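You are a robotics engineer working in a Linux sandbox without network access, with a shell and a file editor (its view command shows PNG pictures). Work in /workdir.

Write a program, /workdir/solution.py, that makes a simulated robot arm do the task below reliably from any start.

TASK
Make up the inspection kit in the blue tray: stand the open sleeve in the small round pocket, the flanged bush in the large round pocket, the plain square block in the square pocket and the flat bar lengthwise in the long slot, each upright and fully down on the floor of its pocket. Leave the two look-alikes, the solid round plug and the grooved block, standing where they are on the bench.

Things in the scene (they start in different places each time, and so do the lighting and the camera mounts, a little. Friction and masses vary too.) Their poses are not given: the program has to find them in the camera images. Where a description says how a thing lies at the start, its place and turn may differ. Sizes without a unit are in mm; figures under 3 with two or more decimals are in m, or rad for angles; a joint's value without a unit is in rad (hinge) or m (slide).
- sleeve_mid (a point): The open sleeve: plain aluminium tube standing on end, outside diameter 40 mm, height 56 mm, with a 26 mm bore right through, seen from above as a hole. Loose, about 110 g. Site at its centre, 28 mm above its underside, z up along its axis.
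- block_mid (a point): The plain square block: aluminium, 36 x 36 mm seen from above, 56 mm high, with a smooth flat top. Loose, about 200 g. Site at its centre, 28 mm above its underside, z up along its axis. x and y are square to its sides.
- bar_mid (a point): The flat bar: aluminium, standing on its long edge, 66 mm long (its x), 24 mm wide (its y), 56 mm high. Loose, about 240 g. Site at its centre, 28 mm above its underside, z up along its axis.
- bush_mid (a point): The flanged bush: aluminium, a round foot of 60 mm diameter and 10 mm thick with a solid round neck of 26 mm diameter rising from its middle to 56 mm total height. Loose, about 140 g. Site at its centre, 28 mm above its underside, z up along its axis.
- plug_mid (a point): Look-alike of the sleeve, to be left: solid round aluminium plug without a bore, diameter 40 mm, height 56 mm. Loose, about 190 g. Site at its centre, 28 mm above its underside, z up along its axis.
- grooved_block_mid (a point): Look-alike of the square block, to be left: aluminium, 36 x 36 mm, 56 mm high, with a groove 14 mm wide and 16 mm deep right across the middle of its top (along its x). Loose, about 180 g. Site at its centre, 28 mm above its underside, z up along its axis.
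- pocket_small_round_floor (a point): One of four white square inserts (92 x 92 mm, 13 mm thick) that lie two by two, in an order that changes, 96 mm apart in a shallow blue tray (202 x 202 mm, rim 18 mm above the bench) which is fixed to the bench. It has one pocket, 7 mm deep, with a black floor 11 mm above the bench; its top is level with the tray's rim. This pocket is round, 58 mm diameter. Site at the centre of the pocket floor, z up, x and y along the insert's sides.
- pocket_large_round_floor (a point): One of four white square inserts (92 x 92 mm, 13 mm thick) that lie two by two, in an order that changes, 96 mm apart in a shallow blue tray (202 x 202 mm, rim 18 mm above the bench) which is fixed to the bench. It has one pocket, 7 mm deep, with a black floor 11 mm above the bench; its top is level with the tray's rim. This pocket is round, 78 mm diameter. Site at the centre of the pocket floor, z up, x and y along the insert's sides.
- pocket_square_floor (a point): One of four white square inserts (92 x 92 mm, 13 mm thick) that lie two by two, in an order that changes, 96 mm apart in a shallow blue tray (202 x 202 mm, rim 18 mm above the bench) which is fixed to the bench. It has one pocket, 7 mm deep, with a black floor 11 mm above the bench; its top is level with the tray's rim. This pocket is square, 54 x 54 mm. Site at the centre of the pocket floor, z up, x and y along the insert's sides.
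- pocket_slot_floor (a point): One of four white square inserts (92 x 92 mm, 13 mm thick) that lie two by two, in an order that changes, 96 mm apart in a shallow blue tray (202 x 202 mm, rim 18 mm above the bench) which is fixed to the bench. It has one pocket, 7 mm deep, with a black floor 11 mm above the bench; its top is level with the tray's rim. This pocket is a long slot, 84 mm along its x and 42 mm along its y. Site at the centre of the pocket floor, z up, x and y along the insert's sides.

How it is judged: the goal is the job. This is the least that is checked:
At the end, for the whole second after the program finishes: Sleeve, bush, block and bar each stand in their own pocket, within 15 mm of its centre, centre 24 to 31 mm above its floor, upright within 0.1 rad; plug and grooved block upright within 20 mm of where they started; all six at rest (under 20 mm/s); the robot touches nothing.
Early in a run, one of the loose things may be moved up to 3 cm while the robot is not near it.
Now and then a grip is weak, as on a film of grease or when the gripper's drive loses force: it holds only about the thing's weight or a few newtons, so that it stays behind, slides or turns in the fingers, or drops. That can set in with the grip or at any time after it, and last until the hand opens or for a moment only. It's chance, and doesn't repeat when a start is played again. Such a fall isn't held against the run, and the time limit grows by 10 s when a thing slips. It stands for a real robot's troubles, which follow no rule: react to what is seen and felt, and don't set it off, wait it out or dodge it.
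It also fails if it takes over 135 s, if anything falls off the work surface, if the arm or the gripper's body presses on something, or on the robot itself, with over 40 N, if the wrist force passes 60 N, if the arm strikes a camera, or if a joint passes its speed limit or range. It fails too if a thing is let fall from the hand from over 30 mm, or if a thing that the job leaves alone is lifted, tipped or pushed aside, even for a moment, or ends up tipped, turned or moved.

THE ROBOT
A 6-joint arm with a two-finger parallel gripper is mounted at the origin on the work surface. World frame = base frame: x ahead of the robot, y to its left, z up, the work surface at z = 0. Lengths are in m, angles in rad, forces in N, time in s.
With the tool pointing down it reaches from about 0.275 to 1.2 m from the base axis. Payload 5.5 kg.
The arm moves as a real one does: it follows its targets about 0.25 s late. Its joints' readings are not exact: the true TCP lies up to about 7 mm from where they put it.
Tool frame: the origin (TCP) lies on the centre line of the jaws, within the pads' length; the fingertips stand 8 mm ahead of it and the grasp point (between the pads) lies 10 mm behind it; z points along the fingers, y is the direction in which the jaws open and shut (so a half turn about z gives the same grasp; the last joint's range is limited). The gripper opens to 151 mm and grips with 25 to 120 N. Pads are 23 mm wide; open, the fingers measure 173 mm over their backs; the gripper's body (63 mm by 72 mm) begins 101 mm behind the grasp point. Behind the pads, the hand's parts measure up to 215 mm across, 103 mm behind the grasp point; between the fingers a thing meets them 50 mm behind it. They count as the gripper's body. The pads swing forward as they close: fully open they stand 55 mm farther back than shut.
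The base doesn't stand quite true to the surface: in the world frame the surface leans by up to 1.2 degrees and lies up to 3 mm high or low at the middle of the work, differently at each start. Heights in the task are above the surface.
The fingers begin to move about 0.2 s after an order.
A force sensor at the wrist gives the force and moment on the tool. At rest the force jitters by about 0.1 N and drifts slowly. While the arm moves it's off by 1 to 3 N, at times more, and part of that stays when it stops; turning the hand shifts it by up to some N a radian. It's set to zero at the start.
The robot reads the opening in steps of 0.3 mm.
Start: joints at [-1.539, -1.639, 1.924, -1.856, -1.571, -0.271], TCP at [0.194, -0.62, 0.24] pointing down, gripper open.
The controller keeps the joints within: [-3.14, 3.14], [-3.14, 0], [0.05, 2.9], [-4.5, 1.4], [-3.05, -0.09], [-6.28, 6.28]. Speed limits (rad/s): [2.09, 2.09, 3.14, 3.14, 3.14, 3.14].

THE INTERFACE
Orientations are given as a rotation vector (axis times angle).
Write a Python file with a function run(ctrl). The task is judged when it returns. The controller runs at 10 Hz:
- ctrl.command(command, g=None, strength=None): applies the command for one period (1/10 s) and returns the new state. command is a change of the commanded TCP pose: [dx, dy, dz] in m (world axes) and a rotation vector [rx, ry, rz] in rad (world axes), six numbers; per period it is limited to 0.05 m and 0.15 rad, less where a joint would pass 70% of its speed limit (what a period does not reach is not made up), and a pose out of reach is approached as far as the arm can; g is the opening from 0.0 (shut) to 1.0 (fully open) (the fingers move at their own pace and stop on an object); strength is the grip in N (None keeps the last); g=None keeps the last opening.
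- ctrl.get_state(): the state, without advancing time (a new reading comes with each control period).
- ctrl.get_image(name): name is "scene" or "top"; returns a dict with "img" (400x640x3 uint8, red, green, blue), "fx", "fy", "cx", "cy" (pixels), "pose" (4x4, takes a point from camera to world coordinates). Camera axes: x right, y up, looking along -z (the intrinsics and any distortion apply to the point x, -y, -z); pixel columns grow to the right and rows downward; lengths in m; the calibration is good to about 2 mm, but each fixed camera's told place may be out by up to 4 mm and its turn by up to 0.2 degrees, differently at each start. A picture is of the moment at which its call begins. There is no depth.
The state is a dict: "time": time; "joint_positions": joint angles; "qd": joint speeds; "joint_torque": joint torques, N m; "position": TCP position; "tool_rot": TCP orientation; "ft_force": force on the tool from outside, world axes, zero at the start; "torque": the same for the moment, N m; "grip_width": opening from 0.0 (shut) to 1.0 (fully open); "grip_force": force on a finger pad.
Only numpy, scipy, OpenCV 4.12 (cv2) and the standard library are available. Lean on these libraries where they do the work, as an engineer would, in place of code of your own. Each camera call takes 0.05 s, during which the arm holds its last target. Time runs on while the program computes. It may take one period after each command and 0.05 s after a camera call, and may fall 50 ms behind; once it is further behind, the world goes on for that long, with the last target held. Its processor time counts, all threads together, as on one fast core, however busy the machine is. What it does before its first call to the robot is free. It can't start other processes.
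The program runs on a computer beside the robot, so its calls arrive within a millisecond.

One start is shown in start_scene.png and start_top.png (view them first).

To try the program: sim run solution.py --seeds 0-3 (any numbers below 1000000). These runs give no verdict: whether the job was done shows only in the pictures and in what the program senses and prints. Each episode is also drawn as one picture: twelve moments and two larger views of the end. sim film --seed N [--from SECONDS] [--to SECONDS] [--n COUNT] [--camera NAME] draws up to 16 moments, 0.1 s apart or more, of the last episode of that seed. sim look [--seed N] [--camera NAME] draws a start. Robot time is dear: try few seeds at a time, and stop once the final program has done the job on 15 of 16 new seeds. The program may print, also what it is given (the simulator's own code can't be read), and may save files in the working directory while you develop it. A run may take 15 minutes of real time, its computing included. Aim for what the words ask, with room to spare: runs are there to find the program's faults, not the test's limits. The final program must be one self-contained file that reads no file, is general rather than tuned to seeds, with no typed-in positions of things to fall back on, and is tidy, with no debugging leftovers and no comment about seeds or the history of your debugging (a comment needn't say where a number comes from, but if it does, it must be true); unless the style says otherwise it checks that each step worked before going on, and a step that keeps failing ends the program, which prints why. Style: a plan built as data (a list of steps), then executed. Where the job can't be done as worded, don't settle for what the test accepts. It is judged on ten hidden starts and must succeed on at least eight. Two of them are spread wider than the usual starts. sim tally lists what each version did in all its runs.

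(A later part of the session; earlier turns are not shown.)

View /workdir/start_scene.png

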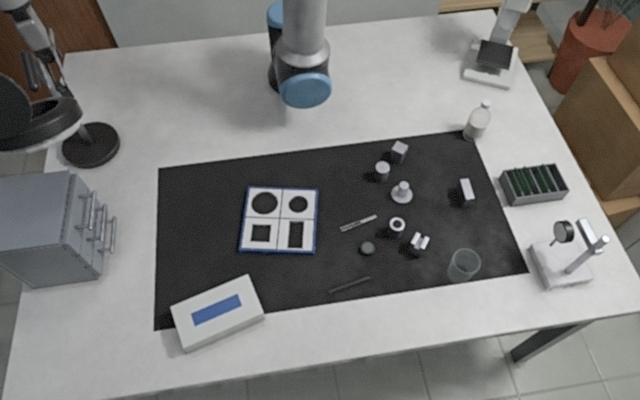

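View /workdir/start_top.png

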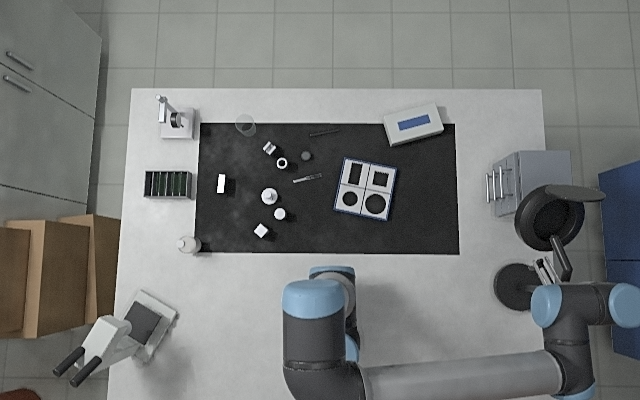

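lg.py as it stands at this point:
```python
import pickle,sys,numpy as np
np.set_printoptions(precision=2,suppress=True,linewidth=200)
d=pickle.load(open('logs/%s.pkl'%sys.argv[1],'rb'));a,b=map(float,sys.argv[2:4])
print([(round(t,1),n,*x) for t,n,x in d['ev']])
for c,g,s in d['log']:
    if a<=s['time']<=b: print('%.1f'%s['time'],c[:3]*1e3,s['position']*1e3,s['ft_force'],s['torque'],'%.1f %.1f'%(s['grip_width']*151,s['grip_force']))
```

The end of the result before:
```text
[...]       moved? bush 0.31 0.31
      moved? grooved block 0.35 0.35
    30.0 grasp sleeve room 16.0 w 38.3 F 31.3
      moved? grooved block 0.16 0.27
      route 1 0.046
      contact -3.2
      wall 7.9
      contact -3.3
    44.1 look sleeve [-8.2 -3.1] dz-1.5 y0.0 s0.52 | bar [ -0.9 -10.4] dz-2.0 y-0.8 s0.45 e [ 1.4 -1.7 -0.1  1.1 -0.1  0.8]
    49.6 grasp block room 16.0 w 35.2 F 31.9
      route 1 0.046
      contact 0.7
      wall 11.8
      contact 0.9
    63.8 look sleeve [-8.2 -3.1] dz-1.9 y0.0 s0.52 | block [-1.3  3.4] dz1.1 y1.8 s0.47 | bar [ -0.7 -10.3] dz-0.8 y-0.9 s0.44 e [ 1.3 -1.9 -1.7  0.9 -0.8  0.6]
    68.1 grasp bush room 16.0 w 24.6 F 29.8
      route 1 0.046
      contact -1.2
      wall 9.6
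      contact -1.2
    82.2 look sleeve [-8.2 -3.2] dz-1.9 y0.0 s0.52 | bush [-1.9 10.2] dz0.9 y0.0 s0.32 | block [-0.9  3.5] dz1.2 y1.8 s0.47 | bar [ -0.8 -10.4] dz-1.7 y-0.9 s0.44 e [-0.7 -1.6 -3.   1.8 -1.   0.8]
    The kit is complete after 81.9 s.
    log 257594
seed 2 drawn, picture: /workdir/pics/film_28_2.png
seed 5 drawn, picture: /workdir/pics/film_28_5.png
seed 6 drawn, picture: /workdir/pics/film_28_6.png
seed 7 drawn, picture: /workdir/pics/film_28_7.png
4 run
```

```bash
cd /workdir; python3 - <<'E'
import pickle,numpy as np
for k in (336281,285228,257594,279520):
    d=pickle.load(open('logs/%d.pkl'%k,'rb'))
    print(k,[(round(s['time'],1),round(float(np.linalg.norm(s['ft_force'])))) for c,g,s in d['log'] if np.linalg.norm(s['ft_force'])>13])
    print('   qd',[(round(s['time'],1),int(np.argmax(np.abs(s['qd'])/[2.09,2.09,3.14,3.14,3.14,3.14]))) for c,g,s in d['log'] if (np.abs(s['qd'])/[2.09,2.09,3.14,3.14,3.14,3.14]).max()>.62])
E
python3 lg.py 336281 37 41; python3 lg.py 279520 73.8 85 | awk 'NR%2==1'
```

```text
336281 [(18.6, 18), (21.2, 14), (21.4, 20), (37.1, 13), (38.6, 16), (39.9, 28), (40.0, 44), (55.2, 14), (58.2, 19), (76.3, 14), (77.7, 16)]
   qd [(60.2, 5), (60.3, 5), (60.4, 5)]
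285228 [(16.8, 19), (16.9, 25), (18.5, 17), (19.8, 24), (19.9, 34), (39.3, 14), (39.4, 20), (41.0, 15), (42.3, 21), (42.4, 31), (56.2, 14), (57.6, 14), (59.0, 14), (59.1, 20), (74.0, 16), (74.1, 22), (76.8, 16)]
   qd []
257594 [(19.0, 16), (20.6, 14), (21.9, 17), (22.0, 24), (38.6, 15), (39.9, 17), (41.3, 16), (57.2, 13), (57.4, 18), (76.2, 14), (76.3, 20), (79.0, 17), (79.1, 22)]
   qd [(44.8, 5), (44.9, 5), (45.0, 5), (45.1, 5), (45.2, 5), (45.3, 5), (45.4, 5)]
279520 [(23.9, 15), (24.0, 20), (26.8, 17), (45.6, 15), (47.0, 13), (48.3, 13), (48.4, 18), (63.9, 15), (64.0, 19), (66.8, 15), (96.5, 15), (97.8, 16), (99.1, 15), (99.2, 20)]
   qd []
[(0.0, 'withdraw'), (1.1, 'survey'), (1.1, 'approach', 'bush'), (4.4, 'free_hand'), (4.4, 'withdraw'), (6.2, 'look'), (6.2, 'approach', 'bush'), (8.5, 'grasp', 'bush'), (10.8, 'carry', 'bush'), (14.3, 'seat', 'bush'), (21.4, 'release', 'bush'), (21.9, 'withdraw'), (23.9, 'look'), (23.9, 'approach', 'block'), (26.4, 'grasp', 'block'), (28.8, 'carry', 'block'), (32.9, 'seat', 'block'), (40.1, 'release', 'block'), (40.6, 'withdraw'), (42.6, 'look'), (42.6, 'approach', 'sleeve'), (45.1, 'grasp', 'sleeve'), (47.5, 'carry', 'sleeve'), (51.0, 'seat', 'sleeve'), (58.3, 'release', 'sleeve'), (58.8, 'withdraw'), (60.7, 'look'), (60.7, 'approach', 'bar'), (63.9, 'grasp', 'bar'), (66.2, 'carry', 'bar'), (70.7, 'seat', 'bar'), (77.8, 'release', 'bar'), (78.3, 'withdraw'), (80.4, 'look')]
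37.0 [ 0.   0.  -0.9] [ 497.1  -241.22   46.52] [-1.52  2.02  9.62] [ 0.75  0.88 -0.01] 35.2 31.9
37.1 [-0.12  0.1   3.98] [ 497.57 -241.68   46.45] [-2.48  2.11 12.8 ] [ 0.96  1.2  -0.02] 35.2 32.2
37.2 [ 0.   0.  -1.6] [ 497.31 -241.4    46.6 ] [ 0.   -0.03 -2.13] [-0.   -0.01  0.  ] 35.2 30.6
37.3 [0.  0.  1.6] [ 497.05 -241.16   46.77] [-0.03 -0.15 -2.36] [-0.   -0.01  0.01] 35.2 30.6
37.4 [0. 0. 0.] [ 497.   -241.11   47.25] [ 0.03 -0.11 -2.66] [-0.02 -0.02  0.01] 35.2 30.6
37.5 [ 1.31 -0.11  0.  ] [ 497.06 -241.09   47.76] [-0.33 -0.48 -2.09] [-0.01  0.01  0.01] 35.2 30.6
37.6 [ 1.31 -0.11  0.  ] [ 497.46 -241.13   48.07] [-0.41  0.04 -2.24] [-0.01  0.01  0.01] 35.2 30.6
37.7 [ 1.31 -0.11  0.  ] [ 498.28 -241.21   48.22] [-0.34 -0.31 -1.89] [-0.    0.01  0.02] 35.2 30.6
37.8 [ 1.31 -0.11  0.  ] [ 499.32 -241.28   48.28] [-0.09 -0.56 -1.94] [-0.   -0.01  0.  ] 35.2 30.6
37.9 [ 1.31 -0.11  0.  ] [ 500.49 -241.37   48.31] [-0.11 -0.28 -2.3 ] [ 0.01 -0.01  0.01] 35.2 30.6
38.0 [ 1.31 -0.11  0.  ] [ 501.78 -241.5    48.37] [ 0.   -0.15 -1.92] [-0.   -0.01  0.01] 35.2 30.6
38.1 [ 1.31 -0.11  0.  ] [ 503.04 -241.61   48.35] [ 0.02 -0.36 -1.83] [ 0.01 -0.01  0.  ] 35.2 30.6
38.2 [ 1.31 -0.11  0.  ] [ 504.32 -241.68   48.34] [-0.35  0.04 -2.14] [-0.01 -0.01  0.01] 35.2 30.6
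38.3 [ 1.31 -0.11  0.  ] [ 505.64 -241.8    48.35] [-0.34 -0.19 -2.04] [-0.01 -0.    0.01] 35.2 30.6
38.4 [ 1.31 -0.11  0.  ] [ 506.93 -241.93   48.34] [-0.29 -0.56 -1.37] [ 0.08  0.28 -0.  ] 35.2 30.6
38.5 [ 1.31 -0.11  0.  ] [ 507.41 -241.84   47.96] [-11.57   0.88   0.79] [ 0.28  4.59 -0.12] 35.2 30.9
38.6 [-6.07  0.75 -0.56] [ 507.62 -241.63   47.46] [-15.83   1.01   1.26] [ 0.35  6.53 -0.16] 35.2 31.1
38.7 [ 1.59 -0.13  0.  ] [ 507.25 -241.62   47.43] [-6.53 -0.33 -2.74] [-0.05  2.65 -0.08] 35.2 31.0
38.8 [-1.22  0.1   0.08] [ 507.01 -241.58   47.61] [-2.46  0.28 -2.3 ] [ 0.12  0.87 -0.02] 35.2 31.2
38.9 [ 3.22 -0.04 -0.56] [ 506.84 -241.68   47.83] [-0.49  0.01 -1.72] [-0.    0.04  0.02] 35.2 31.4
39.0 [-1.59  0.13  0.1 ] [ 507.07 -241.59   47.65] [-3.65  0.45 -1.02] [ 0.09  1.3  -0.03] 35.2 31.4
39.1 [-0.03 -0.02  0.16] [ 507.09 -241.5    47.39] [-3.96  0.35 -1.19] [ 0.02  1.39 -0.04] 35.2 31.4
39.2 [-0.07 -0.03  0.31] [ 507.07 -241.48   47.37] [-3.15 -0.43 -1.87] [-0.15  1.08 -0.03] 35.2 31.3
39.3 [-0.07 -0.03  0.31] [ 507.01 -241.45   47.47] [-2.45  0.24 -2.16] [ 0.02  0.79 -0.02] 35.2 31.3
39.4 [-0.03 -0.02  0.16] [ 507.   -241.47   47.72] [-2.21  0.19 -2.17] [ 0.06  0.64 -0.01] 35.2 31.3
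39.5 [ 0.    0.   -0.87] [ 506.98 -241.45   47.9 ] [-1.89  0.31 -1.84] [ 0.09  0.58 -0.  ] 35.2 31.3
39.6 [ 0.    0.   -0.87] [ 506.96 -241.49   47.79] [-2.29  0.38 -1.44] [ 0.09  0.64 -0.  ] 35.2 31.4
39.7 [ 0.    0.   -0.87] [ 506.96 -241.53   47.36] [-2.33 -0.04 -1.67] [ 0.06  0.62 -0.  ] 35.2 31.4
39.8 [ 0.    0.   -0.87] [ 506.95 -241.52   46.68] [-2.01  0.11 -1.41] [ 0.06  0.59 -0.  ] 35.2 31.4
39.9 [ 0.    0.   -0.87] [ 507.07 -241.69   46.33] [-10.98   7.77  24.76] [ 3.17  4.73 -0.1 ] 35.2 34.2
40.0 [-0.14  0.01  4.14] [ 507.15 -241.84   46.28] [-17.09  12.69  38.08] [ 5.14  7.26 -0.15] 35.2 35.8
40.1 [ 0.   0.  -1.6] [ 506.99 -241.7    46.44] [-5.08  1.8   5.37] [ 0.81  2.13 -0.09] 35.2 32.1
40.2 [0. 0. 0.] [ 506.93 -241.66   46.51] [-1.83 -0.47 -0.89] [-0.14  0.6  -0.02] 35.2 31.4
40.3 [0. 0. 0.] [ 506.9  -241.57   46.52] [-1.21 -0.08 -1.51] [-0.04  0.31 -0.  ] 35.2 31.4
40.4 [0. 0. 0.] [ 507.09 -241.67   46.68] [-0.46 -0.03  0.18] [-0. -0.  0.] 49.4 0.0
40.5 [0. 0. 0.] [ 507.1  -241.71   46.73] [-0.48  0.03  0.15] [ 0.01 -0.    0.01] 61.2 0.0
40.6 [0. 0. 0.] [ 507.1  -241.68   46.72] [-0.45  0.25  0.04] [0.01 0.01 0.01] 61.2 0.0
40.7 [0.   0.   5.83] [ 507.03 -241.65   46.89] [-0.55 -0.16 -0.24] [ 0.02 -0.    0.01] 61.2 0.0
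40.8 [ 0.    0.   11.66] [ 506.97 -241.6    48.88] [-0.15 -0.26 -0.86] [ 0.01 -0.01  0.01] 61.2 0.0
40.9 [ 0.    0.   17.49] [ 506.96 -241.59   54.49] [ 0.21 -0.25 -0.44] [ 0.01 -0.01  0.01] 61.2 0.0
41.0 [ 0.    0.   23.32] [ 507.03 -241.68   64.81] [ 1.29  0.18 -0.31] [ 0.   -0.01  0.01] 61.2 0.0
[(0.0, 'withdraw'), (1.1, 'survey'), (1.1, 'approach', 'bar'), (5.2, 'free_hand'), (5.2, 'withdraw'), (7.9, 'look'), (7.9, 'approach', 'bar'), (11.1, 'grasp', 'bar'), (13.3, 'carry', 'bar'), (19.7, 'seat', 'bar'), (26.9, 'release', 'bar'), (27.4, 'withdraw'), (29.3, 'look'), (29.3, 'approach', 'bush'), (32.8, 'grasp', 'bush'), (35.0, 'carry', 'bush'), (41.4, 'seat', 'bush'), (48.5, 'release', 'bush'), (49.0, 'withdraw'), (50.9, 'look'), (50.9, 'approach', 'block'), (53.5, 'grasp', 'block'), (55.7, 'carry', 'block'), (59.7, 'seat', 'block'), (66.9, 'release', 'block'), (67.4, 'withdraw'), (69.4, 'look'), (69.4, 'approach', 'sleeve'), (72.2, 'grasp', 'sleeve'), (74.3, 'carry', 'sleeve'), (79.2, 'seat', 'sleeve'), (84.3, 'free_hand'), (85.2, 'withdraw'), (87.2, 'look'), (87.2, 'approach', 'sleeve'), (88.8, 'grasp', 'sleeve'), (90.9, 'carry', 'sleeve'), (92.2, 'seat', 'sleeve'), (99.3, 'release', 'sleeve'), (99.8, 'withdraw'), (101.6, 'look')]
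73.9 [0. 0. 0.] [321.18 318.32  38.59] [-0.04 -0.23  0.16] [ 0.03 -0.01 -0.  ] 72.1 0.0
74.1 [0. 0. 0.] [321.18 318.31  38.12] [-0.03 -0.05  0.3 ] [ 0.04 -0.01  0.01] 41.6 0.0
74.3 [0. 0. 0.] [321.51 318.45  38.32] [-0.99 -0.36  5.93] [-0.18  0.35 -0.  ] 38.0 31.4
74.5 [0.  0.  4.6] [321.06 318.27  38.82] [-0.45 -0.01 -1.26] [ 0.04 -0.01  0.  ] 38.6 14.5
74.8 [0.  0.  9.2] [321.04 318.25  45.11] [-0.54  0.1  -2.26] [ 0.04 -0.02  0.01] 38.6 14.4
75.0 [0.  0.  6.9] [321.21 318.34  58.73] [-0.58 -0.18 -1.33] [ 0.05 -0.02  0.01] 38.6 14.4
75.2 [0.  0.  2.3] [321.33 318.38  72.97] [-0.18  0.12 -0.62] [ 0.04 -0.02  0.  ] 38.6 14.4
75.3 [ 0.96 -4.39 -0.04] [321.35 318.16  80.92] [-0.54  0.21 -0.76] [ 0.1 -0.   0. ] 38.6 14.4
75.5 [  2.87 -13.18  -0.13] [322.53 312.28  83.21] [-1.01  0.5  -0.57] [ 0.17  0.01 -0.  ] 38.6 14.4
75.8 [  3.83 -17.58  -0.17] [327.05 292.61  83.62] [-1.37  1.04 -1.04] [0.14 0.01 0.01] 38.6 14.4
76.0 [  3.83 -17.58  -0.17] [334.08 261.98  83.53] [-1.58 -0.81 -0.24] [ 0.07 -0.02  0.01] 38.6 14.4
76.2 [  3.83 -17.58  -0.17] [341.71 227.89  83.24] [ 0.5   0.35 -2.09] [ 0.04 -0.02 -0.01] 38.6 14.4
76.3 [  3.83 -17.58  -0.17] [349.36 193.04  82.85] [ 0.05  0.92 -1.11] [ 0.03 -0.02 -0.01] 38.6 14.4
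76.5 [  3.83 -17.58  -0.17] [357.03 158.03  82.46] [-1.05  0.49 -0.05] [ 0.02 -0.01  0.  ] 38.6 14.4
76.8 [  3.83 -17.58  -0.17] [364.67 122.99  82.06] [ 0.71 -0.45 -1.41] [ 0.02 -0.03 -0.  ] 38.6 14.4
77.0 [  3.83 -17.58  -0.17] [372.32  87.94  81.69] [-0.53 -0.31 -1.44] [ 0.03 -0.02  0.  ] 38.6 14.4
77.2 [  3.83 -17.58  -0.17] [379.97  52.89  81.35] [-0.78 -0.94 -0.82] [ 0.02 -0.02  0.01] 38.6 14.4
77.3 [  3.83 -17.58  -0.17] [387.62  17.81  81.04] [-0.14  0.87 -1.92] [ 0.02 -0.02  0.01] 38.6 14.4
77.5 [  3.83 -17.58  -0.17] [395.24 -17.28  80.72] [ 1.7  -0.42 -1.61] [ 0.03 -0.02 -0.  ] 38.6 14.4
77.8 [  3.83 -17.58  -0.17] [402.86 -52.41  80.45] [ 0.77  0.63 -0.84] [ 0.02 -0.01 -0.  ] 38.6 14.4
78.0 [  3.83 -17.58  -0.17] [410.45 -87.54  80.15] [ 0.97  0.01 -3.38] [ 0.02 -0.02  0.  ] 38.6 14.4
78.2 [  3.83 -17.58  -0.17] [ 418.07 -122.72   79.89] [ 0.22 -0.18 -0.3 ] [ 0.02 -0.01  0.01] 38.6 14.4
78.3 [  3.83 -17.58  -0.17] [ 425.66 -157.89   79.6 ] [-1.49  0.79 -1.13] [ 0.01 -0.01 -0.  ] 38.6 14.4
78.5 [  3.83 -17.58  -0.17] [ 433.26 -193.03   79.27] [ 0.43 -0.9  -1.07] [ 0.02 -0.01  0.  ] 38.6 14.4
78.8 [ 1.91 -8.79 -0.09] [ 440.42 -226.59   78.96] [ 0.91 -0.11 -0.62] [-0.09 -0.04  0.01] 38.6 14.4
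79.0 [0. 0. 0.] [ 445.19 -249.76   78.59] [ 0.82 -1.39 -0.09] [-0.13 -0.05 -0.  ] 38.6 14.4
79.2 [0. 0. 0.] [ 446.91 -258.79   78.35] [-0.23 -0.68 -1.23] [-0.05 -0.03  0.  ] 38.6 14.4
79.3 [ 0.   0.  -0.9] [ 447.35 -261.06   78.24] [-0.14  0.04 -1.14] [ 0.01 -0.02 -0.  ] 38.6 14.4
79.5 [ 0.   0.  -0.9] [ 447.47 -261.6    77.41] [ 0.03  0.24 -1.01] [ 0.01 -0.02  0.  ] 38.6 14.4
79.8 [ 0.   0.  -0.9] [ 447.47 -261.7    75.86] [ 0.26 -0.01 -0.82] [ 0.01 -0.01  0.  ] 38.6 14.4
80.0 [ 0.   0.  -0.9] [ 447.48 -261.71   74.11] [-0.43 -0.43 -1.09] [ 0.01 -0.02  0.01] 38.6 14.4
80.2 [ 0.   0.  -0.9] [ 447.46 -261.72   72.31] [-0.34  0.02 -1.53] [ 0.02 -0.02  0.  ] 38.6 14.4
80.3 [ 0.   0.  -0.9] [ 447.47 -261.74   70.51] [ 0.25 -0.43 -1.06] [ 0.01 -0.02 -0.  ] 38.6 14.4
80.5 [ 0.   0.  -0.9] [ 447.46 -261.71   68.71] [ 0.42 -0.42 -1.13] [ 0.01 -0.02  0.  ] 38.6 14.4
80.8 [ 0.   0.  -0.9] [ 447.46 -261.73   66.92] [-0.17 -0.28 -1.62] [ 0.01 -0.02 -0.  ] 38.6 14.4
81.0 [ 0.   0.  -0.9] [ 447.47 -261.72   65.12] [ 0.2  -0.2  -1.38] [ 0.02 -0.02  0.01] 38.6 14.4
81.2 [ 0.   0.  -0.9] [ 447.47 -261.7    63.3 ] [ 0.22 -0.87 -0.78] [ 0.01 -0.02  0.  ] 38.6 14.4
81.3 [ 0.   0.  -0.9] [ 447.47 -261.73   61.53] [-0.15 -0.09 -1.09] [ 0.01 -0.01 -0.  ] 38.6 14.4
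81.5 [ 0.   0.  -0.9] [ 447.48 -261.72   59.74] [ 0.35 -0.13 -1.55] [ 0.01 -0.02  0.01] 38.6 14.4
81.8 [ 0.   0.  -0.9] [ 447.46 -261.71   57.9 ] [ 0.2  -0.13 -1.3 ] [ 0.01 -0.01 -0.  ] 38.6 14.4
82.0 [ 0.   0.  -0.9] [ 447.48 -261.7    56.11] [ 0.27 -0.5  -1.  ] [ 0.01 -0.02  0.  ] 38.6 14.4
82.2 [ 0.   0.  -0.9] [ 447.46 -261.7    54.31] [ 0.   -0.46 -1.41] [ 0.02 -0.02  0.  ] 38.6 14.4
82.3 [ 0.   0.  -0.9] [ 447.47 -261.73   52.53] [-0.17 -0.41 -1.19] [ 0.01 -0.02  0.  ] 38.6 14.4
82.5 [ 0.   0.  -0.9] [ 447.46 -261.72   50.72] [ 0.01 -0.4  -1.16] [ 0.01 -0.01  0.01] 38.6 14.4
82.8 [ 0.   0.  -0.9] [ 447.48 -261.73   48.94] [ 0.02 -0.39 -1.16] [ 0.02 -0.02  0.01] 38.6 14.4
83.0 [ 0.   0.  -0.9] [ 447.46 -261.71   47.12] [-0.24  0.14 -1.18] [ 0.   -0.02 -0.  ] 38.6 14.4
83.2 [ 0.   0.  -0.9] [ 447.47 -261.73   45.34] [-0.67  0.05 -1.09] [ 0.01 -0.02  0.  ] 38.6 14.4
83.3 [ 0.   0.  -0.9] [ 447.47 -261.71   43.54] [-0.31  0.46 -1.6 ] [ 0.02 -0.02 -0.01] 38.6 14.4
83.5 [ 0.   0.  -0.9] [ 447.5  -261.74   41.76] [-0.29  0.78  1.13] [ 0.11  0.08 -0.01] 38.6 14.3
83.8 [ 0.   0.  -0.9] [ 447.56 -261.87   40.08] [-1.06  0.51  1.35] [0.06 0.14 0.  ] 38.6 14.4
84.0 [ 0.   0.  -0.9] [ 447.58 -261.87   38.29] [-0.59 -0.17  1.18] [ 0.05  0.14 -0.01] 38.6 14.4
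84.2 [ 0.   0.  -0.9] [ 447.55 -261.88   36.47] [-0.44  0.21  1.43] [0.05 0.14 0.01] 38.6 14.4
84.3 [0. 0. 0.] [ 447.59 -261.84   34.99] [-0.27 -0.07  1.42] [ 0.03  0.08 -0.  ] 38.6 14.4
84.5 [0. 0. 0.] [ 447.57 -261.86   34.48] [-0.52 -0.23  1.31] [0.03 0.09 0.  ] 38.6 14.4
84.8 [0. 0. 0.] [ 447.57 -261.85   34.37] [-0.43 -0.07  1.02] [ 0.04  0.1  -0.  ] 38.6 14.4
85.0 [0. 0. 0.] [ 447.54 -261.79   34.29] [-0.03 -0.16  0.02] [ 0.01 -0.    0.  ] 53.1 0.0
```

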